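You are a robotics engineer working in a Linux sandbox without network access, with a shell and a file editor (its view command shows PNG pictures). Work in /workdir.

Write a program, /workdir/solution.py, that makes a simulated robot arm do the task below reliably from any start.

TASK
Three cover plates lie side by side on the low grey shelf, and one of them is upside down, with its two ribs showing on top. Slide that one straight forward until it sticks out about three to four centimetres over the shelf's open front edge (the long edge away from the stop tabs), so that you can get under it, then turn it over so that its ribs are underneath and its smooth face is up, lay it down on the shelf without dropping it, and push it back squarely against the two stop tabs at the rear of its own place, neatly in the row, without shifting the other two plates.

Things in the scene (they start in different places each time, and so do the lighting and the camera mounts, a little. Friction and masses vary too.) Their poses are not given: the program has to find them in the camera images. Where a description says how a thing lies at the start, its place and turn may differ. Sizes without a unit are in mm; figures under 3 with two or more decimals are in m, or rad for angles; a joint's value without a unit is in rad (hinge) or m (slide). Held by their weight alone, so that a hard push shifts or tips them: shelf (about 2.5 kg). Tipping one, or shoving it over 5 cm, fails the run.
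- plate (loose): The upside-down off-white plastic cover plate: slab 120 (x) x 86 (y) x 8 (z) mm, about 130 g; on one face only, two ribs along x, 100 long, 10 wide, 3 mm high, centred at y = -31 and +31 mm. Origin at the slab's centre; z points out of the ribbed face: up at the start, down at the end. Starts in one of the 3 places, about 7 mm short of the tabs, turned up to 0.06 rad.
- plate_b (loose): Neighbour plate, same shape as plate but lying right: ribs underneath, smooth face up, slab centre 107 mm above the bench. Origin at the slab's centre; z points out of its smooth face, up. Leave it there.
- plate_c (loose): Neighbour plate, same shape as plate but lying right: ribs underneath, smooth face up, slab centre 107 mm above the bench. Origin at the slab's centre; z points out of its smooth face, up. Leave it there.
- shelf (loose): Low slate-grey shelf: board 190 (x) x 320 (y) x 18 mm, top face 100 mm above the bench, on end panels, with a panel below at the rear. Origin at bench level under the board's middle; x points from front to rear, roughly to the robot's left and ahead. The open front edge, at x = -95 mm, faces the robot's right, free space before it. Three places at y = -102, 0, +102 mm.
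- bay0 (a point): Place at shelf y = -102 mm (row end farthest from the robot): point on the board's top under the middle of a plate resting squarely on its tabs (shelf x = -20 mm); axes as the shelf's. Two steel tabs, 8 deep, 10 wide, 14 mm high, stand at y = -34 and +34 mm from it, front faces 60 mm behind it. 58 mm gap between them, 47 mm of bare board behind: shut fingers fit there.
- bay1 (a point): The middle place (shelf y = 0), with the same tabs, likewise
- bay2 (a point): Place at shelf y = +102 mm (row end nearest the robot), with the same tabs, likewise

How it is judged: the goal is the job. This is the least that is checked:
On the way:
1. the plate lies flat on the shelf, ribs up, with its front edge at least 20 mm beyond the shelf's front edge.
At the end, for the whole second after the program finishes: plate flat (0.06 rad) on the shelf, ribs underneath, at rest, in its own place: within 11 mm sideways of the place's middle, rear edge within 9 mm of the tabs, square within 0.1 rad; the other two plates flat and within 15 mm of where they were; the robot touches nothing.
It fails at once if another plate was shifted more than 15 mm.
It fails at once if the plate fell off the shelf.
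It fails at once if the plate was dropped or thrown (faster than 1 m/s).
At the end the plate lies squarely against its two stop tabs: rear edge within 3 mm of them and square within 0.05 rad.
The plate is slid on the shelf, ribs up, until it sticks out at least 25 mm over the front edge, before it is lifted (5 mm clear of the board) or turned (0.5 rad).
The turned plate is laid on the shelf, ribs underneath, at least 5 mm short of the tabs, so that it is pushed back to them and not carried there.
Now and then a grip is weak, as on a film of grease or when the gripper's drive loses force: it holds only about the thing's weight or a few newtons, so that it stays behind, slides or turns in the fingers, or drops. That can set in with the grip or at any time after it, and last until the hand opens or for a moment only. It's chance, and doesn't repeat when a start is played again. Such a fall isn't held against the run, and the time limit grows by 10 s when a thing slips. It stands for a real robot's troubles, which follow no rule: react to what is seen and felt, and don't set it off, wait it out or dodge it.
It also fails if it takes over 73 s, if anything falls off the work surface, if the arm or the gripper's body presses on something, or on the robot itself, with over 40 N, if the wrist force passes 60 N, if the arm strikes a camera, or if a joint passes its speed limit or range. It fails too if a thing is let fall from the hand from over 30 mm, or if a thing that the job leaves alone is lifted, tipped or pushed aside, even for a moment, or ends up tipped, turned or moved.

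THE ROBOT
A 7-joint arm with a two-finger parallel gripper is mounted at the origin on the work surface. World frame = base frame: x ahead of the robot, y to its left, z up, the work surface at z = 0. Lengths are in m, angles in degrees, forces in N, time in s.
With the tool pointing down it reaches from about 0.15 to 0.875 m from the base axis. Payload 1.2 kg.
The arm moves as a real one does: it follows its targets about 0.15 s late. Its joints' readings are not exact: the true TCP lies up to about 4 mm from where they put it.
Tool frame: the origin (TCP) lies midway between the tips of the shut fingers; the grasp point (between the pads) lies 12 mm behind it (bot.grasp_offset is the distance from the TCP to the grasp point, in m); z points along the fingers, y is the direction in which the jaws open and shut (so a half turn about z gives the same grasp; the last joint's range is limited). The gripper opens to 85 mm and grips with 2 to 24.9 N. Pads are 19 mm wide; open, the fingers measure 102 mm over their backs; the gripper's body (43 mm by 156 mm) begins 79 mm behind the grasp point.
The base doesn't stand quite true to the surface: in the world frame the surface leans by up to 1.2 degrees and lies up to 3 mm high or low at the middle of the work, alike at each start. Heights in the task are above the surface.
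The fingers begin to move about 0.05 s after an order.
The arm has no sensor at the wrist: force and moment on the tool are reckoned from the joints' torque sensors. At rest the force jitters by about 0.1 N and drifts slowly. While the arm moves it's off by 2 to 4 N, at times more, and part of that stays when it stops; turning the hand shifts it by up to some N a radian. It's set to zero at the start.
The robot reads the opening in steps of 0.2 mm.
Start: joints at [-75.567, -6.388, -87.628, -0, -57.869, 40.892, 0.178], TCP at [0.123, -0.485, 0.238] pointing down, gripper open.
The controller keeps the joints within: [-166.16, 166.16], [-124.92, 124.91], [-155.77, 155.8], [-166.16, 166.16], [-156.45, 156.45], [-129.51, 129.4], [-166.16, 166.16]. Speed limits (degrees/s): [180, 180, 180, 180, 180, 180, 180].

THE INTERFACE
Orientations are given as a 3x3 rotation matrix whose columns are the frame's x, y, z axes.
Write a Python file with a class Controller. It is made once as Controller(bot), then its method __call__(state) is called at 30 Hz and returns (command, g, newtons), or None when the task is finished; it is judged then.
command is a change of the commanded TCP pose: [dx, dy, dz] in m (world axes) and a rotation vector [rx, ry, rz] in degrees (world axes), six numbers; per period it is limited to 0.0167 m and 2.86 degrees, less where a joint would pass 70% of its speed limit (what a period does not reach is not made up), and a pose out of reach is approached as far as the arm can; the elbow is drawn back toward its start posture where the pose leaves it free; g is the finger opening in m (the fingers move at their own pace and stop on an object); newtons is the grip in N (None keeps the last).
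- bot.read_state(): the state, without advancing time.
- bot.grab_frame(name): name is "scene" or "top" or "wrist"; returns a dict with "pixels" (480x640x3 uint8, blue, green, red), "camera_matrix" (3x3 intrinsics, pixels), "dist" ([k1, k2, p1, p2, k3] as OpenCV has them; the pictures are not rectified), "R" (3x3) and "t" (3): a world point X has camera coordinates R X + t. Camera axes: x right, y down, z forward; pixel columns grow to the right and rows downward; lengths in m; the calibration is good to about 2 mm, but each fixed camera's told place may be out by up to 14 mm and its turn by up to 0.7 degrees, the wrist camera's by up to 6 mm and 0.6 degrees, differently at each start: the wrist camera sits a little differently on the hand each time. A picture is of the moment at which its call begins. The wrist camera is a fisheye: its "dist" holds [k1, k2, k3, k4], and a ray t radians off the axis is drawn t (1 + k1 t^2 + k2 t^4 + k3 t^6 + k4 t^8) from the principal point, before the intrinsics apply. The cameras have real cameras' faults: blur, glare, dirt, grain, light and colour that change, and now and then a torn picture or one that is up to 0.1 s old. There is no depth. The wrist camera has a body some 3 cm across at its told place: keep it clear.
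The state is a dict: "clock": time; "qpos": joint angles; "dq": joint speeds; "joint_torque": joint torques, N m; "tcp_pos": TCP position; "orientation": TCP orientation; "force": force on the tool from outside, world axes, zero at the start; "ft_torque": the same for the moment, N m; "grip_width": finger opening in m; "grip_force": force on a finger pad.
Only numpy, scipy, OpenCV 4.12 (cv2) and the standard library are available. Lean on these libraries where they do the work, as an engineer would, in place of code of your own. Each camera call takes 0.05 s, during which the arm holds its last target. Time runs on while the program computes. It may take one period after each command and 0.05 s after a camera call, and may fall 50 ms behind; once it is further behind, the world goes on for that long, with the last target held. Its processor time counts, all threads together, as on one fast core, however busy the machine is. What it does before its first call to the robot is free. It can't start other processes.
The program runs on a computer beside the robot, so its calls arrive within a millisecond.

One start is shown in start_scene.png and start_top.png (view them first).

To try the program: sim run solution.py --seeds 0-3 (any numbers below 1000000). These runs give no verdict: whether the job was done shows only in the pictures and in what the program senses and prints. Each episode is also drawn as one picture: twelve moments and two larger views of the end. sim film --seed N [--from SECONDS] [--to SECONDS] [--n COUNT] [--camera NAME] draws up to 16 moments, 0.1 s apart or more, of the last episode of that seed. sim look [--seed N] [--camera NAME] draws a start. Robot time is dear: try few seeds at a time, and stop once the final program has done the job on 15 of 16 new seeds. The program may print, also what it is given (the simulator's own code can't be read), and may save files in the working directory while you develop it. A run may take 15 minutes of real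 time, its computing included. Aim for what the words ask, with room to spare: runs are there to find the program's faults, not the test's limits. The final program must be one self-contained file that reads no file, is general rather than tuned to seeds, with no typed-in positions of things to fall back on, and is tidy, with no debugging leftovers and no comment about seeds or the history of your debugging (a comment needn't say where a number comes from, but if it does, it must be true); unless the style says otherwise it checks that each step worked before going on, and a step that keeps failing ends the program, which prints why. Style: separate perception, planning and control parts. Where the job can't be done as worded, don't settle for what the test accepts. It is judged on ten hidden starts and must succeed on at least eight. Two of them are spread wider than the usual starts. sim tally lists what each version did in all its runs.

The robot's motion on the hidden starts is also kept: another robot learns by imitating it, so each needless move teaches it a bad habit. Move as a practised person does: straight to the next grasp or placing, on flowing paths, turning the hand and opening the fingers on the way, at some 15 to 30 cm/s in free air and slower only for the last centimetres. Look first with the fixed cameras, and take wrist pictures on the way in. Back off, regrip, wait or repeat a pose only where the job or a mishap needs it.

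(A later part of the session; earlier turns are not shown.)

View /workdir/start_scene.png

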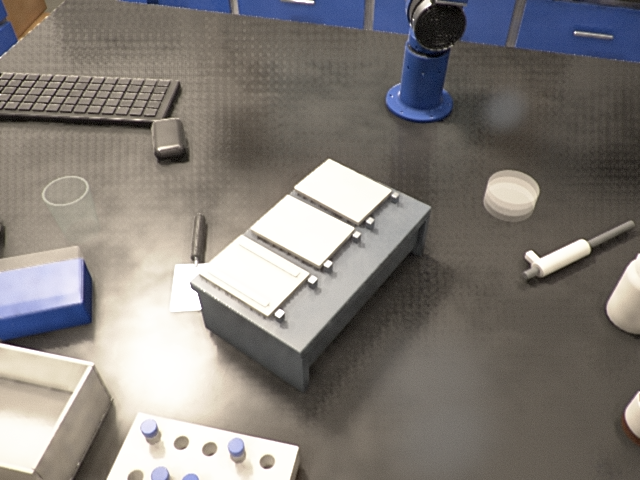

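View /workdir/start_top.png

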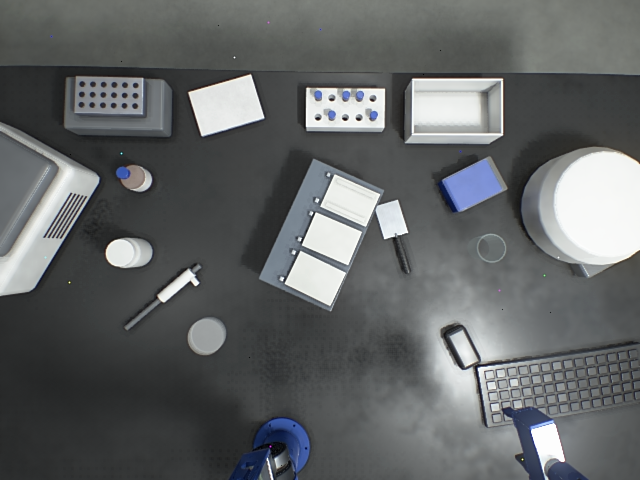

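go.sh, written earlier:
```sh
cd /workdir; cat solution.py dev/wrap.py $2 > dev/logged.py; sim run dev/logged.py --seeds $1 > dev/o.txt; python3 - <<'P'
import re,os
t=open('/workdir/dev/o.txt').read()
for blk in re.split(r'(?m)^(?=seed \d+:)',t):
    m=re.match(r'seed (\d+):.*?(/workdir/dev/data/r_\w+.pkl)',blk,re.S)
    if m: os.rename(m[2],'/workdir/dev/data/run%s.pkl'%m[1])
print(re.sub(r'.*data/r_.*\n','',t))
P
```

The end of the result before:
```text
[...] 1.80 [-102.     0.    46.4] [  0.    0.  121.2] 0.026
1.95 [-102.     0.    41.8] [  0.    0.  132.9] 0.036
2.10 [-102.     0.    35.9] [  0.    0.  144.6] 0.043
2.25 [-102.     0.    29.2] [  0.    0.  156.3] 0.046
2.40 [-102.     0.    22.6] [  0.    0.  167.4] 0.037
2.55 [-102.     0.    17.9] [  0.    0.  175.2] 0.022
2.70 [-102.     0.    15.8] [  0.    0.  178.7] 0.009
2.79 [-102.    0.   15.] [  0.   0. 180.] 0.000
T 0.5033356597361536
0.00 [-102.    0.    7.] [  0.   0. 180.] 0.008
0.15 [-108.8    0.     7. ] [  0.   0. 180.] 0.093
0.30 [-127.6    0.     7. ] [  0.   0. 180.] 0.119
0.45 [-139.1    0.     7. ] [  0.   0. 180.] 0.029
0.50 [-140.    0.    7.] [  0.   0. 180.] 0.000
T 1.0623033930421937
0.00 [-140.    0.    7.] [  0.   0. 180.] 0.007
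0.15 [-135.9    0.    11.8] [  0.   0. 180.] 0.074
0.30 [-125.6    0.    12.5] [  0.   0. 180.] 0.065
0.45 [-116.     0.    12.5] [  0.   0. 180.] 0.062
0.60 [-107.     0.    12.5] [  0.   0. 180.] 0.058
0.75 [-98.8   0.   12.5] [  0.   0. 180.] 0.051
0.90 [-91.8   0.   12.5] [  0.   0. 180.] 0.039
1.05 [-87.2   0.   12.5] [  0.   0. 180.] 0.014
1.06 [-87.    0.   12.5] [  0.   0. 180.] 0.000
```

```bash
cd /workdir; bash dev/go.sh 0
```

```text
seed 0: ran (23.21 s, 0.06 s of it while the program computed)
  peaks (forces smoothed over 0.04 s; joint_speed as a share of its limit): {'wrist_N': 6.89, 'joint_speed': 0.48}
  printed:
     0.03 shelf [534.8   8.9 101. ] 51.3 bay 0 [ 6.2 -0.   0.1] [-7.5  1.2  4.   1.8] [-7.3  2.6  7.  -1.4] [-7.5 -1.2  7.  -0.7]
     3.24   look wrist 32 v 0.24 age 0.001 mount [-3.4  1.7  0.3] bay [616.1 -57.  102.6]
     3.76   look wrist 31 v 0.10 age 0.006 mount [-3.8  2.3  0.3] bay [614.5 -56.7 101.7]
     4.08   look wrist 31 v 0.09 age 0.010 mount [-3.8  2.3  0.4] bay [614.3 -56.9 101.7]
     5.39 feel True [  46.2 -102.4    1. ]
     6.56   look wrist 18 v 0.01 age 0.005 mount [-4.   2.3 -0.1] bay [615.1 -56.9 102.4]
     6.56 plate True [-39.    1.4   4.    0.4] overhang 24.0
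     6.56   look wrist 19 v 0.01 age 0.003 mount [-4.   2.4 -0.1] bay [615.  -56.8 102.4]
     6.69   look wrist 19 v 0.00 age 0.003 mount [-4.   2.4 -0.1] bay [615.  -56.8 102.3]
     6.78   look wrist 19 v 0.00 age 0.001 mount [-4.   2.4 -0.1] bay [615.  -56.8 102.3]
     9.53 feel True [  14.7 -102.2    0. ]
    10.16   look wrist 19 v 0.01 age 0.000 mount [-4.   2.4 -0.2] bay [615.3 -56.9 102.3]
    10.16 plate True [-52.4   0.4   4.    0.3] overhang 37.4
    11.47   look wrist 40 v 0.18 age 0.006 mount [-4.2  2.4  0. ] bay [615.1 -57.3 100.7]
    13.06 grasp True w 7.9 f 24.8 [-2.8 -1.6  3.5] [-3.1 -1.   0.1] [ -58.6   30.4 -108.8   75.6  -58.9   44.2  -50.1]
    16.02 plate True [-52.9   1.3  18.8   3.8] overhang 37.8
    17.26 feel True [-105.7 -102.2    6.6]
    17.46 plate True [-53.7  -1.2   7.    0.1] overhang 38.7
    20.99 feel False [ -77.8 -106.6   17.3]
    21.66 plate True [-0.9  0.4  7.  -1.4] overhang -14.2
    Done: the plate lies smooth face up against its tabs.
    21.66 end [-1.3  0.5  7.  -1.6] [-7.3  2.8  7.  -1.3] [-8.  -1.2  7.  -0.7] shelf [537.2   8.7 102.1]
seed 0 drawn, picture: /workdir/pics/film_14_0.png
1 run
```

```bash
cd /workdir; cat > dev/lg.py <<'E'
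import sys,pickle,numpy as np
np.set_printoptions(precision=1,suppress=True,linewidth=220,formatter={'float':lambda v:'%6.1f'%v})
log,pics,ev=pickle.load(open('dev/data/run%s.pkl'%sys.argv[1],'rb'));a,b,k=float(sys.argv[2]),float(sys.argv[3]),int(sys.argv[4])
for r in [r for r in log if a<=r['clock']<=b][::k]:
    print('%5.2f'%r['clock'],r['stance'][:3]*1e3,np.degrees(r['stance'][3:]),'pos',r['pos']*1e3,'short',r['short']*1e3,'f',r['f'],'w %.1f %.1f'%(r['grip_width']*1e3,r['grip_force']))
E
python3 dev/lg.py 0 4 7.2 2; echo; python3 dev/lg.py 0 11 22 3
```

View /workdir/pics/film_14_0.png

```text
 4.01 [  49.3 -100.8   23.9] [   0.0   90.0    0.0] pos [  47.7 -103.3   43.3] short [   2.0    1.9   -6.8] f [  -1.2    3.1   -0.4] w 0.4 0.0
 4.08 [  49.3 -100.8   20.3] [   0.0   90.0    0.0] pos [  47.6 -102.8   37.3] short [   2.0    1.7   -6.6] f [  -1.5    3.0   -0.6] w 0.4 0.0
 4.19 [  49.3 -100.8   17.2] [   0.0   90.0    0.0] pos [  47.0 -102.1   29.4] short [   2.5    1.2   -6.5] f [  -1.5    3.3   -1.2] w 0.4 0.0
 4.26 [  49.3 -100.8   14.6] [   0.0   90.0    0.0] pos [  47.0 -102.1   26.7] short [   2.6    1.2   -5.7] f [  -1.4    0.4   -0.6] w 0.4 0.0
 4.33 [  49.3 -100.8   12.4] [   0.0   90.0    0.0] pos [  46.9 -102.3   23.9] short [   2.5    1.5   -5.3] f [  -2.3    3.4   -2.0] w 0.4 0.0
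 4.39 [  49.3 -100.8   11.3] [   0.0   90.0    0.0] pos [  46.7 -102.3   21.2] short [   2.7    1.4   -5.4] f [  -2.8    3.2   -1.9] w 0.4 0.0
 4.46 [  49.3 -100.8   10.0] [   0.0   90.0    0.0] pos [  46.5 -102.2   18.8] short [   2.8    1.4   -5.4] f [  -1.8    1.7   -0.6] w 0.4 0.0
 4.53 [  49.3 -100.8    8.7] [   0.0   90.0    0.0] pos [  46.5 -102.2   17.1] short [   2.9    1.4   -5.1] f [  -2.4    1.9    0.8] w 0.4 0.0
 4.59 [  49.3 -100.8    7.3] [   0.0   90.0    0.0] pos [  46.5 -102.3   15.7] short [   2.9    1.5   -5.0] f [  -2.2    2.4   -0.0] w 0.4 0.0
 4.66 [  49.3 -100.8    6.0] [   0.0   90.0    0.0] pos [  46.4 -102.3   14.3] short [   2.9    1.5   -5.0] f [  -2.8    3.1   -0.5] w 0.4 0.0
 4.72 [  49.3 -100.8    4.7] [   0.0   90.0    0.0] pos [  46.4 -102.3   12.9] short [   2.9    1.5   -5.0] f [  -2.0    3.3   -0.0] w 0.4 0.0
 4.79 [  49.3 -100.8    3.3] [   0.0   90.0    0.0] pos [  46.4 -102.3   11.6] short [   2.9    1.5   -4.9] f [  -2.6    3.2   -1.0] w 0.4 0.0
 4.86 [  49.3 -100.8    2.0] [   0.0   90.0    0.0] pos [  46.4 -102.3   10.2] short [   3.0    1.5   -4.9] f [  -2.7    2.3   -1.0] w 0.4 0.0
 4.92 [  49.3 -100.8    0.7] [   0.0   90.0    0.0] pos [  46.3 -102.3    8.8] short [   3.0    1.5   -4.9] f [  -1.4    2.9   -1.3] w 0.4 0.0
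 4.99 [  49.3 -100.8   -0.7] [   0.0   90.0    0.0] pos [  46.3 -102.3    7.5] short [   3.0    1.5   -4.9] f [  -2.4    3.1   -1.2] w 0.4 0.0
 5.06 [  49.3 -100.8   -2.0] [   0.0   90.0    0.0] pos [  46.3 -102.3    6.1] short [   3.0    1.5   -4.8] f [  -2.0    2.0   -0.7] w 0.4 0.0
 5.12 [  49.3 -100.8   -3.3] [   0.0   90.0    0.0] pos [  46.3 -102.3    4.8] short [   3.0    1.6   -4.8] f [  -2.7    2.6   -0.7] w 0.4 0.0
 5.19 [  49.3 -100.8   -4.7] [   0.0   90.0    0.0] pos [  46.3 -102.4    3.5] short [   3.1    1.6   -4.8] f [  -4.1    2.7    0.9] w 0.4 0.0
 5.26 [  49.3 -100.8   -6.0] [   0.0   90.0    0.0] pos [  46.3 -102.4    2.1] short [   3.1    1.6   -4.8] f [  -3.2    2.2    0.5] w 0.4 0.0
 5.33 [  49.3 -100.8   -7.3] [   0.0   90.0    0.0] pos [  46.2 -102.4    1.0] short [   3.1    1.6   -5.1] f [  -1.7    2.6    1.7] w 0.4 2.0
 5.39 [  49.4 -100.6    0.3] [   0.0   90.0    0.0] pos [  46.3 -102.2    0.0] short [   3.1    1.6   -6.4] f [  -1.9    3.2    4.7] w 0.4 2.7
 5.46 [  47.4 -100.6    1.9] [   0.0   90.0    0.0] pos [  46.3 -102.2   -0.0] short [   3.1    1.7   -7.7] f [  -3.0    3.2    5.4] w 0.4 2.9
 5.53 [  43.5 -100.6    2.5] [   0.0   90.0    0.0] pos [  46.3 -102.2    0.0] short [   3.1    1.6   -8.6] f [  -2.4    2.1    3.3] w 0.4 1.9
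 5.59 [  39.5 -100.6    2.7] [   0.0   90.0    0.0] pos [  45.1 -101.7    0.4] short [   3.8    1.1    0.8] f [  -2.4    3.1   -1.0] w 0.4 0.0
 5.66 [  35.5 -100.6    2.8] [   0.0   90.0    0.0] pos [  41.4 -100.7    2.5] short [   3.9    0.1   -0.2] f [  -2.0    1.9   -0.9] w 0.4 0.1
 5.72 [  31.5 -100.6    2.9] [   0.0   90.0    0.0] pos [  39.0 -102.0    4.2] short [   2.4    1.4   -1.6] f [  -0.5    0.3   -0.7] w 0.4 0.1
 5.79 [  27.5 -100.6    2.9] [   0.0   90.0    0.0] pos [  35.3 -102.3    5.5] short [   2.1    1.7   -2.7] f [  -0.6    2.5   -1.7] w 0.4 0.1
 5.86 [  23.5 -100.6    3.0] [   0.0   90.0    0.0] pos [  31.0 -102.1    6.2] short [   2.4    1.5   -3.3] f [   0.0    2.1   -1.1] w 0.4 0.1
 5.92 [  19.5 -100.6    3.0] [   0.0   90.0    0.0] pos [  26.9 -102.2    6.7] short [   2.5    1.6   -3.8] f [  -1.7    1.6   -1.5] w 0.4 0.1
 5.99 [  15.5 -100.6    3.0] [   0.0   90.0    0.0] pos [  22.8 -102.2    7.1] short [   2.6    1.6   -4.1] f [  -0.2    3.2   -0.7] w 0.4 0.1
 6.06 [  11.5 -100.6    3.0] [   0.0   90.0    0.0] pos [  18.7 -102.2    7.4] short [   2.7    1.6   -4.4] f [  -0.5    3.0   -1.7] w 0.4 0.1
 6.12 [   7.5 -100.6    3.0] [   0.0   90.0    0.0] pos [  14.6 -102.2    7.6] short [   2.8    1.6   -4.6] f [  -1.0    2.5   -2.4] w 0.4 0.1
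 6.19 [   3.5 -100.6    3.0] [   0.0   90.0    0.0] pos [  10.5 -102.2    7.7] short [   2.9    1.6   -4.7] f [  -1.5    1.2   -0.6] w 0.4 0.1
 6.26 [  -0.2 -100.6    3.0] [   0.0   90.0    0.0] pos [   6.4 -102.2    7.9] short [   3.0    1.6   -4.9] f [  -1.6    2.2   -2.1] w 0.4 0.0
 6.33 [  -1.5 -100.6    3.0] [   0.0   90.0    0.0] pos [   2.4 -102.2    7.9] short [   3.0    1.6   -4.9] f [  -0.7    3.4   -0.6] w 0.4 0.0
 6.39 [  -1.5 -100.6    3.0] [   0.0   90.0    0.0] pos [  -1.3 -102.0    7.9] short [   2.7    1.4   -4.9] f [  -1.7    1.4   -0.7] w 0.4 0.0
 6.46 [  -1.5 -100.6    3.0] [   0.0   90.0    0.0] pos [  -4.0 -101.3    8.0] short [   3.0    0.7   -5.0] f [  -1.7    3.0   -0.3] w 0.4 0.0
 6.53 [  -1.5 -100.6    3.0] [   0.0   90.0    0.0] pos [  -4.8 -101.5    7.9] short [   3.3    0.9   -4.9] f [  -2.0    2.4   -0.6] w 0.4 0.0
 6.69 [  -1.5 -100.6    4.7] [   0.0   90.0    0.0] pos [  -4.6 -101.7    7.9] short [   2.9    1.3   -4.8] f [  -1.2    3.3   -0.5] w 0.4 0.0
 6.86 [  -1.5 -100.6    8.4] [   0.0   90.0    0.0] pos [  -4.8 -101.4    8.2] short [   3.1    1.0   -3.9] f [  -1.3    3.9   -1.1] w 0.4 0.0
 6.92 [  -1.3 -100.6   14.7] [   0.0   90.0    0.0] pos [  -4.8 -101.3    8.5] short [   3.2    0.8   -3.4] f [  -1.0    4.0   -0.7] w 0.4 0.0
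 6.99 [  -1.0 -100.6   21.6] [   0.0   90.0    0.0] pos [  -5.2 -100.6    9.7] short [   3.5    0.1   -3.4] f [  -1.7    3.5   -2.2] w 0.4 0.0
 7.06 [  -0.5 -100.6   28.7] [   0.0   90.0    0.0] pos [  -6.0  -99.2   14.0] short [   4.5   -1.4   -2.5] f [  -2.1    3.7   -1.2] w 0.4 0.0
 7.12 [   0.3 -100.6   36.2] [   0.0   90.0    0.0] pos [  -5.5  -99.6   20.7] short [   4.3   -0.9   -2.4] f [  -1.3    3.7    0.4] w 0.4 0.0
 7.19 [   1.4 -100.6   44.2] [   0.0   90.0    0.0] pos [  -4.1 -101.5   28.5] short [   3.4    0.9   -3.2] f [  -0.6    2.9   -2.4] w 0.4 0.0

11.01 [ -83.1 -101.8   57.8] [   0.3   49.9    0.0] pos [ -61.5 -100.8   56.0] short [   5.1   -0.7   -3.0] f [  -1.9    2.2   -0.4] w 33.6 0.0
11.11 [ -99.6 -101.9   58.3] [   0.3   42.1    0.0] pos [ -77.6 -101.3   58.7] short [   5.1   -0.4   -2.3] f [  -2.8    2.7   -0.4] w 34.0 0.0
11.21 [-116.1 -102.0   57.0] [   0.3   34.3    0.0] pos [ -94.1 -103.1   61.2] short [   5.2    1.2   -3.0] f [  -1.5    2.6    1.0] w 34.0 0.0
11.31 [-132.4 -102.1   53.6] [   0.3   26.5    0.0] pos [-110.9 -103.7   60.9] short [   5.5    1.7   -2.8] f [  -1.1    2.2    0.6] w 34.0 0.0
11.41 [-147.8 -102.1   47.6] [   0.3   18.7    0.0] pos [-128.5 -107.0   57.7] short [   6.7    5.0   -1.6] f [  -1.9    1.6   -0.3] w 34.0 0.0
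11.56 [-159.8 -102.1   38.5] [   0.3   11.5    0.0] pos [-153.8 -107.9   48.5] short [   8.5    6.2    1.0] f [  -3.5    2.5   -0.4] w 34.0 0.0
11.66 [-164.6 -102.1   26.8] [   0.3    5.8    0.0] pos [-161.5 -106.7   46.1] short [   6.7    5.1   -2.1] f [  -2.2    2.2    2.3] w 34.0 0.0
11.76 [-160.0 -102.1   14.8] [   0.3    2.2    0.0] pos [-168.5 -105.7   34.5] short [   6.1    3.8    0.6] f [  -4.1    3.3    3.1] w 34.0 0.0
11.86 [-148.4 -102.0    7.8] [   0.3    0.6    0.0] pos [-169.8 -105.8   21.5] short [   5.8    3.8    1.0] f [  -3.4    2.9    0.8] w 34.0 0.0
11.96 [-137.8 -102.0    5.9] [   0.3    0.2    0.0] pos [-164.0 -106.4   11.6] short [   7.8    4.4   -0.1] f [  -2.9    2.0   -0.4] w 34.0 0.0
12.06 [-129.0 -101.9    5.3] [   0.3    0.1    0.0] pos [-154.1 -107.0    9.4] short [   9.6    5.0   -2.5] f [  -2.5    2.8    0.3] w 34.0 0.0
12.16 [-121.3 -101.9    5.1] [   0.3    0.0    0.0] pos [-141.9 -105.9    9.6] short [   7.3    4.0   -4.0] f [  -3.4    2.8    0.9] w 34.0 0.0
12.26 [-114.6 -101.8    5.0] [   0.3    0.0    0.0] pos [-129.0 -103.7   10.0] short [   2.8    1.8   -4.8] f [  -2.5    4.7    1.1] w 34.0 0.0
12.36 [-108.6 -101.8    5.0] [   0.3    0.0    0.0] pos [-121.4 -103.7    9.4] short [   2.6    1.8   -4.4] f [  -3.4    3.0    2.5] w 34.0 0.0
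12.46 [-103.8 -101.8    5.0] [   0.3    0.0    0.0] pos [-114.8 -103.2    9.3] short [   2.4    1.4   -4.3] f [  -3.5    2.5    0.7] w 34.0 0.0
12.56 [-102.4 -101.7    5.0] [   0.3    0.0    0.0] pos [-109.4 -102.9    9.1] short [   2.7    1.2   -4.1] f [  -2.7    3.0    1.2] w 34.0 0.0
12.66 [-102.4 -101.7    5.0] [   0.3    0.0    0.0] pos [-106.3 -102.8    8.9] short [   3.3    1.1   -3.9] f [  -2.7    2.1    1.3] w 34.0 0.0
12.76 [-102.4 -101.7    5.0] [   0.3    0.0    0.0] pos [-105.5 -103.0    9.1] short [   3.0    1.3   -4.1] f [  -2.5    2.7    1.5] w 31.3 0.0
12.86 [-102.4 -101.7    5.0] [   0.3    0.0    0.0] pos [-105.3 -103.1    9.3] short [   2.9    1.3   -4.3] f [  -2.4    2.2    1.3] w 19.9 0.0
12.96 [-102.4 -101.7    5.0] [   0.3    0.0    0.0] pos [-105.4 -103.6    8.2] short [   2.9    1.9   -3.2] f [  -1.9    1.2   -1.6] w 7.9 25.0
13.06 [-102.4 -101.7    5.5] [   0.3    0.0    0.0] pos [-105.2 -103.3    8.5] short [   2.8    1.6   -3.5] f [  -2.8    1.8    0.2] w 7.9 24.8
13.16 [-102.4 -101.8    8.5] [   0.3    0.0    1.1] pos [-104.9 -102.8    9.2] short [   2.5    1.1   -4.2] f [  -2.9    2.3    0.4] w 7.9 21.0
13.26 [-102.4 -101.8   12.4] [   0.3    0.0    3.9] pos [-104.7 -102.5    9.8] short [   2.3    0.8   -3.5] f [  -4.6    2.4   -1.3] w 7.9 19.3
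13.36 [-102.4 -101.8   16.9] [   0.3    0.0    8.5] pos [-104.8 -102.5   13.0] short [   2.4    0.8   -3.2] f [  -3.7    2.9    0.6] w 7.9 19.2
13.46 [-102.3 -101.8   22.1] [   0.3    0.0   14.7] pos [-104.9 -103.0   17.2] short [   2.6    1.3   -3.2] f [  -3.7    3.6   -0.2] w 7.9 19.2
13.56 [-102.3 -101.8   27.7] [   0.2    0.0   22.4] pos [-104.9 -103.0   21.9] short [   2.6    1.2   -3.2] f [  -4.0    1.6   -0.6] w 7.9 19.2
13.66 [-102.2 -101.9   32.8] [   0.2    0.0   30.2] pos [-104.9 -103.0   27.3] short [   2.6    1.1   -3.2] f [  -3.2    2.3    0.5] w 7.9 19.2
13.76 [-102.2 -101.9   37.3] [   0.1    0.0   38.0] pos [-104.8 -103.2   32.5] short [   2.6    1.4   -2.9] f [  -3.0    1.4   -0.5] w 7.9 24.9
13.86 [-102.1 -101.9   41.2] [   0.1    0.0   45.8] pos [-104.7 -103.0   37.6] short [   2.6    1.1   -3.2] f [  -2.7    1.6    2.9] w 7.9 24.9
13.96 [-102.0 -102.0   44.5] [   0.0    0.0   53.6] pos [-104.7 -103.1   41.8] short [   2.6    1.2   -3.0] f [  -3.6    2.5    2.6] w 7.9 24.9
14.06 [-102.0 -102.0   47.2] [   0.0    0.0   61.4] pos [-104.6 -102.8   45.4] short [   2.5    0.9   -3.0] f [  -2.9    2.0    1.6] w 7.9 24.9
14.16 [-102.0 -102.0   49.1] [   0.0    0.0   69.2] pos [-104.4 -102.5   48.3] short [   2.4    0.5   -2.8] f [  -3.2   -0.6    2.2] w 7.9 24.9
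14.26 [-102.0 -102.0   50.3] [   0.0    0.0   77.0] pos [-104.2 -102.1   50.5] short [   2.2    0.1   -2.5] f [  -2.9   -0.2    1.8] w 7.9 24.9
14.36 [-102.0 -102.0   50.8] [   0.0    0.0   84.8] pos [-103.9 -101.6   51.9] short [   1.9   -0.4   -2.3] f [  -2.7   -1.8    2.0] w 7.9 24.9
14.46 [-102.0 -102.0   50.8] [   0.0    0.0   92.6] pos [-103.8 -101.5   52.9] short [   1.8   -0.5   -2.3] f [  -3.9   -2.6    0.9] w 7.9 24.9
14.56 [-102.0 -102.0   50.5] [   0.0    0.0  100.4] pos [-103.8 -101.7   53.8] short [   1.8   -0.3   -2.9] f [  -4.3   -2.3    0.0] w 7.9 24.9
14.66 [-102.0 -102.0   49.6] [   0.0    0.0  108.2] pos [-103.8 -101.8   54.5] short [   1.8   -0.2   -3.7] f [  -2.1   -3.1    0.2] w 7.9 24.9
14.76 [-102.0 -102.0   48.0] [   0.0    0.0  116.0] pos [-103.9 -101.9   54.9] short [   1.9   -0.1   -4.6] f [  -3.1   -4.1   -0.1] w 7.9 24.9
14.86 [-102.0 -102.0   45.5] [   0.0    0.0  123.8] pos [-104.0 -102.0   53.8] short [   2.0   -0.0   -4.7] f [  -3.6   -3.9    1.4] w 7.9 24.9
14.96 [-102.0 -102.0   42.4] [   0.0    0.0  131.6] pos [-104.2 -102.1   52.0] short [   2.2    0.1   -4.8] f [  -2.7   -3.1    0.9] w 7.9 24.9
15.06 [-102.0 -102.0   38.7] [   0.0    0.0  139.4] pos [-104.3 -102.2   49.4] short [   2.3    0.2   -4.9] f [  -4.1   -4.5    0.6] w 7.9 24.9
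15.16 [-102.0 -102.0   34.5] [   0.0    0.0  147.2] pos [-104.6 -102.3   46.1] short [   2.6    0.3   -4.9] f [  -4.6   -5.3   -0.8] w 7.9 24.9
15.26 [-102.0 -102.0   30.0] [   0.0    0.0  155.0] pos [-104.8 -102.4   42.3] short [   2.8    0.4   -5.1] f [  -3.8   -4.8   -0.9] w 7.9 24.9
15.36 [-102.0 -102.0   25.4] [   0.0    0.0  162.7] pos [-105.0 -102.3   38.2] short [   3.0    0.3   -5.3] f [  -3.7   -5.2   -1.7] w 7.9 24.9
15.46 [-102.0 -102.0   21.4] [   0.0    0.0  169.4] pos [-104.9 -102.2   34.0] short [   2.9    0.2   -5.6] f [  -3.5   -4.0   -1.2] w 7.9 24.9
15.56 [-102.0 -102.0   18.3] [   0.0    0.0  174.5] pos [-105.0 -102.2   29.7] short [   3.0    0.2   -5.8] f [  -3.2   -6.6   -2.2] w 7.9 24.9
15.66 [-102.0 -102.0   16.3] [   0.0    0.0  177.8] pos [-105.0 -102.3   25.9] short [   3.0    0.3   -5.7] f [  -1.4   -5.8   -3.9] w 7.9 24.9
15.76 [-102.0 -102.0   15.5] [   0.0    0.0  179.2] pos [-105.0 -102.5   23.1] short [   3.0    0.5   -5.5] f [  -1.8   -4.6   -3.9] w 7.9 24.9
15.86 [-102.0 -102.0   15.0] [   0.0    0.0  180.0] pos [-105.0 -102.7   21.3] short [   3.0    0.7   -5.2] f [  -3.7   -3.1   -2.6] w 7.9 24.9
15.96 [-102.0 -102.0   15.0] [   0.0    0.0  180.0] pos [-105.0 -102.6   20.4] short [   3.0    0.6   -5.2] f [  -1.9   -3.5   -3.1] w 7.9 24.9
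16.16 [-102.1 -101.9   15.0] [  -0.4    0.0  180.0] pos [-105.0 -103.2   20.0] short [   3.0    1.2   -5.0] f [  -2.3   -3.5   -3.4] w 7.9 24.9
16.26 [-102.4 -101.6   14.8] [  -2.3    0.0  180.0] pos [-105.1 -103.5   19.7] short [   3.1    1.5   -4.7] f [  -3.0   -3.4   -2.5] w 7.9 24.9
16.36 [-102.6 -101.4   13.7] [  -3.7    0.0  180.0] pos [-104.9 -103.9   18.9] short [   2.7    2.0   -4.0] f [  -4.3   -3.6   -2.8] w 7.9 24.9
16.46 [-102.6 -101.4   12.2] [  -3.8    0.0  180.0] pos [-104.8 -102.7   18.5] short [   2.3    1.2   -4.0] f [  -2.5   -5.4   -3.4] w 7.9 24.9
16.56 [-102.6 -101.4   10.2] [  -3.8    0.0  180.0] pos [-105.0 -102.6   17.4] short [   2.3    1.2   -3.9] f [  -2.2   -5.4   -3.7] w 7.9 24.9
16.66 [-102.6 -101.4    8.2] [  -3.8    0.0  180.0] pos [-105.2 -102.8   15.9] short [   2.6    1.4   -4.4] f [  -2.7   -3.7   -4.1] w 7.9 24.9
16.76 [-102.6 -101.4    6.2] [  -3.8    0.0  180.0] pos [-105.4 -103.2   15.1] short [   2.8    1.8   -5.6] f [  -2.6   -3.5   -4.5] w 7.9 24.9
16.86 [-102.6 -101.4    4.2] [  -3.8    0.0  180.0] pos [-105.6 -103.6   13.4] short [   3.0    2.2   -6.0] f [  -2.5   -4.5   -3.4] w 7.9 24.9
16.96 [-102.6 -101.4    2.2] [  -3.8    0.0  180.0] pos [-105.7 -103.4   11.4] short [   3.1    2.0   -5.9] f [  -4.7   -5.6   -3.9] w 7.9 24.9
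17.06 [-102.6 -101.4    0.2] [  -3.8    0.0  180.0] pos [-105.8 -103.4    9.0] short [   3.2    2.0   -5.5] f [  -2.4   -4.9   -2.1] w 7.9 24.9
17.16 [-102.6 -101.4   -1.8] [  -3.8    0.0  180.0] pos [-105.9 -103.2    6.8] short [   3.3    1.8   -5.4] f [  -3.8   -4.8   -2.4] w 7.9 24.9
17.26 [-102.6 -101.4    7.0] [  -3.8    0.0  180.0] pos [-105.7 -102.2    7.0] short [   3.1    0.8   -7.2] f [  -3.9   -5.4   -0.8] w 7.9 24.9
17.36 [-102.6 -101.4    7.0] [  -3.8    0.0  180.0] pos [-105.6 -101.8    7.0] short [   3.0    0.4   -9.1] f [  -3.7   -5.1   -1.4] w 7.9 24.9
17.46 [-103.0 -101.4    7.0] [  -3.8    0.0  180.0] pos [-106.1 -103.1    8.4] short [   3.4    1.7   -1.4] f [  -6.2   -5.6   -2.6] w 10.6 0.2
17.66 [-107.9 -101.0    7.0] [  -3.8    0.0  180.0] pos [-106.1 -103.4   10.7] short [   3.3    2.0   -3.7] f [  -5.7   -4.1   -4.9] w 20.3 0.0
17.76 [-118.9 -100.3    7.0] [  -3.8    0.0  180.0] pos [-107.5 -102.8   11.2] short [   3.5    1.5   -4.2] f [  -3.3   -3.0   -3.0] w 20.5 0.0
17.86 [-132.8  -99.4    7.0] [  -3.8    0.0  180.0] pos [-113.9 -100.5   11.0] short [   2.8   -0.3   -4.0] f [  -2.1   -4.1   -3.5] w 20.5 0.0
17.96 [-141.2  -98.9    7.0] [  -3.8    0.0  180.0] pos [-125.8 -100.3   12.2] short [   1.8    0.3   -5.2] f [  -3.4   -4.9   -0.7] w 20.5 0.0
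18.06 [-143.7  -98.7    7.0] [  -3.8    0.0  180.0] pos [-137.7 -100.7   12.6] short [   1.3    1.5   -5.6] f [  -2.2   -3.9   -1.5] w 20.5 0.0
18.16 [-143.7  -98.7    7.0] [  -3.8    0.0  180.0] pos [-147.2 -101.7   12.5] short [   4.5    3.0   -5.5] f [  -3.7   -4.2   -2.8] w 19.9 0.0
18.26 [-143.3  -99.6    8.1] [  -3.0    0.0  180.0] pos [-148.2 -100.9   12.6] short [   4.5    2.2   -5.6] f [  -4.5   -4.1   -2.2] w 10.4 0.0
18.36 [-141.0 -102.0   11.1] [  -0.9    0.0  180.0] pos [-147.1 -100.3   12.6] short [   3.4    1.5   -5.4] f [  -4.9   -5.0   -2.2] w 1.5 0.0
18.46 [-134.3 -103.1   12.4] [  -0.0    0.0  180.0] pos [-145.4 -102.0   14.2] short [   2.6    1.7   -5.2] f [  -3.3   -5.7   -0.9] w 0.4 0.0
18.56 [-127.7 -103.2   12.5] [  -0.0    0.0  180.0] pos [-142.0 -104.6   16.4] short [   3.0    2.0   -4.5] f [  -4.3   -4.4   -1.7] w 0.4 0.0
18.66 [-121.3 -103.2   12.5] [   0.0    0.0  180.0] pos [-135.3 -103.9   17.2] short [   3.3    0.7   -4.7] f [  -3.2   -3.9   -3.1] w 0.4 0.0
18.76 [-115.1 -103.2   12.5] [   0.0    0.0  180.0] pos [-127.0 -103.9   17.5] short [   1.6    0.7   -5.0] f [  -3.2   -4.4   -2.1] w 0.4 0.2
18.86 [-109.1 -103.2   12.5] [   0.0    0.0  180.0] pos [-121.1 -104.5   17.1] short [   2.0    1.4   -4.6] f [  -4.1   -5.8   -1.5] w 0.4 0.2
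18.96 [-103.4 -103.2   12.5] [   0.0    0.0  180.0] pos [-115.1 -104.4   16.8] short [   2.2    1.3   -4.3] f [  -3.8   -6.9   -2.0] w 0.4 0.2
19.06 [ -98.1 -103.2   12.5] [   0.0    0.0  180.0] pos [-109.6 -104.5   16.7] short [   2.6    1.3   -4.2] f [  -3.6   -6.5   -2.4] w 0.4 0.2
19.16 [ -93.5 -103.2   12.5] [   0.0    0.0  180.0] pos [-104.4 -104.6   16.8] short [   2.9    1.4   -4.3] f [  -3.3   -4.1   -2.0] w 0.4 0.2
19.26 [ -89.7 -103.2   12.5] [   0.0    0.0  180.0] pos [ -99.6 -104.6   16.8] short [   3.2    1.4   -4.3] f [  -3.0   -4.7   -2.5] w 0.4 0.1
19.36 [ -87.0 -103.2   12.5] [   0.0    0.0  180.0] pos [ -95.3 -104.6   16.9] short [   3.3    1.5   -4.4] f [  -6.3   -4.2   -4.2] w 0.4 0.1
19.46 [ -86.3 -103.2   12.5] [   0.0    0.0  180.0] pos [ -92.0 -104.6   17.1] short [   3.4    1.4   -4.6] f [  -3.0   -5.0   -2.2] w 0.4 0.1
19.56 [ -85.3 -103.2   12.5] [   0.0    0.0  180.0] pos [ -90.2 -104.6   17.1] short [   3.2    1.4   -4.6] f [  -1.4   -5.4   -1.6] w 0.4 0.1
19.66 [ -84.3 -103.2   12.5] [   0.0    0.0  180.0] pos [ -89.1 -104.6   17.2] short [   3.1    1.5   -4.7] f [  -1.7   -3.8   -1.0] w 0.4 0.1
19.76 [ -83.3 -103.2   12.5] [   0.0    0.0  180.0] pos [ -88.1 -104.7   17.2] short [   3.1    1.5   -4.7] f [  -2.6   -4.6   -1.2] w 0.4 0.1
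19.86 [ -82.3 -103.2   12.5] [   0.0    0.0  180.0] pos [ -87.1 -104.7   17.2] short [   3.1    1.5   -4.7] f [  -3.2   -4.6   -1.7] w 0.4 0.1
19.96 [ -81.3 -103.2   12.5] [   0.0    0.0  180.0] pos [ -86.0 -104.7   17.2] short [   3.0    1.5   -4.7] f [  -3.2   -4.2   -1.3] w 0.4 0.1
20.06 [ -80.3 -103.2   12.5] [   0.0    0.0  180.0] pos [ -85.0 -104.7   17.2] short [   3.0    1.5   -4.7] f [  -2.3   -4.2   -1.4] w 0.4 0.1
20.16 [ -79.3 -103.2   12.5] [   0.0    0.0  180.0] pos [ -84.0 -104.6   17.2] short [   3.0    1.5   -4.7] f [  -2.4   -4.4   -1.7] w 0.4 0.1
20.26 [ -78.3 -103.2   12.5] [   0.0    0.0  180.0] pos [ -82.9 -104.6   17.2] short [   3.0    1.5   -4.7] f [  -3.1   -4.6   -2.7] w 0.4 0.1
20.36 [ -77.3 -103.2   12.5] [   0.0    0.0  180.0] pos [ -81.9 -104.6   17.2] short [   2.9    1.5   -4.7] f [  -4.4   -5.0   -2.6] w 0.4 0.1
20.46 [ -76.3 -103.2   12.5] [   0.0    0.0  180.0] pos [ -80.9 -104.6   17.2] short [   2.9    1.4   -4.7] f [  -3.9   -5.8   -2.9] w 0.4 0.4
20.56 [ -75.3 -103.2   12.5] [   0.0    0.0  180.0] pos [ -80.9 -104.8   17.3] short [   3.9    1.7   -4.8] f [  -3.5   -6.3   -2.6] w 0.4 0.4
20.66 [ -74.3 -103.2   12.5] [   0.0    0.0  180.0] pos [ -80.9 -105.4   17.3] short [   4.9    2.3   -4.8] f [  -3.0   -5.9   -3.1] w 0.4 0.5
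20.76 [ -73.3 -103.2   12.5] [   0.0    0.0  180.0] pos [ -80.7 -105.8   17.3] short [   5.7    2.7   -4.8] f [  -5.8   -4.6   -1.6] w 0.4 1.7
20.86 [ -72.3 -103.2   12.5] [   0.0    0.0  180.0] pos [ -79.8 -106.1   17.3] short [   5.8    3.0   -4.8] f [  -7.9   -4.7   -1.6] w 0.4 2.3
20.96 [ -71.3 -103.2   12.5] [   0.0    0.0  180.0] pos [ -78.3 -106.5   17.3] short [   5.4    3.3   -4.8] f [  -7.7   -4.8   -2.1] w 0.4 2.4
21.06 [ -74.3 -103.2   12.5] [   0.0    0.0  180.0] pos [ -76.8 -106.7   17.3] short [   4.8    3.5   -4.8] f [  -8.6   -5.1   -2.1] w 0.4 2.4
21.16 [ -83.3 -103.2   12.5] [   0.0    0.0  180.0] pos [ -76.5 -106.5   17.3] short [   4.7    3.3   -4.8] f [  -6.6   -5.8   -1.5] w 0.4 1.7
21.26 [ -97.6 -103.2   12.5] [   0.0    0.0  180.0] pos [ -77.6 -102.5   17.3] short [   0.8   -0.7   -4.8] f [  -2.8   -5.3   -1.6] w 0.4 0.2
21.36 [-112.6 -103.2   12.5] [   0.0    0.0  180.0] pos [ -85.7  -99.7   18.2] short [  -2.2   -3.5   -5.7] f [  -2.3   -4.4    0.8] w 0.4 0.0
21.46 [-124.0 -103.2   12.5] [   0.0    0.0  180.0] pos [-101.0 -101.8   18.0] short [  -1.8   -1.4   -5.5] f [  -2.5   -2.9   -3.1] w 0.4 0.0
21.56 [-129.5 -103.2   12.5] [   0.0    0.0  180.0] pos [-116.3 -103.5   17.7] short [  -0.9    0.4   -5.2] f [  -2.8   -5.6   -4.8] w 0.4 0.0
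21.66 [-130.0 -103.2   12.5] [   0.0    0.0  180.0] pos [-129.3 -105.4   17.7] short [   2.7    2.2   -5.2] f [  -1.5   -3.4   -3.4] w 0.4 0.0
```

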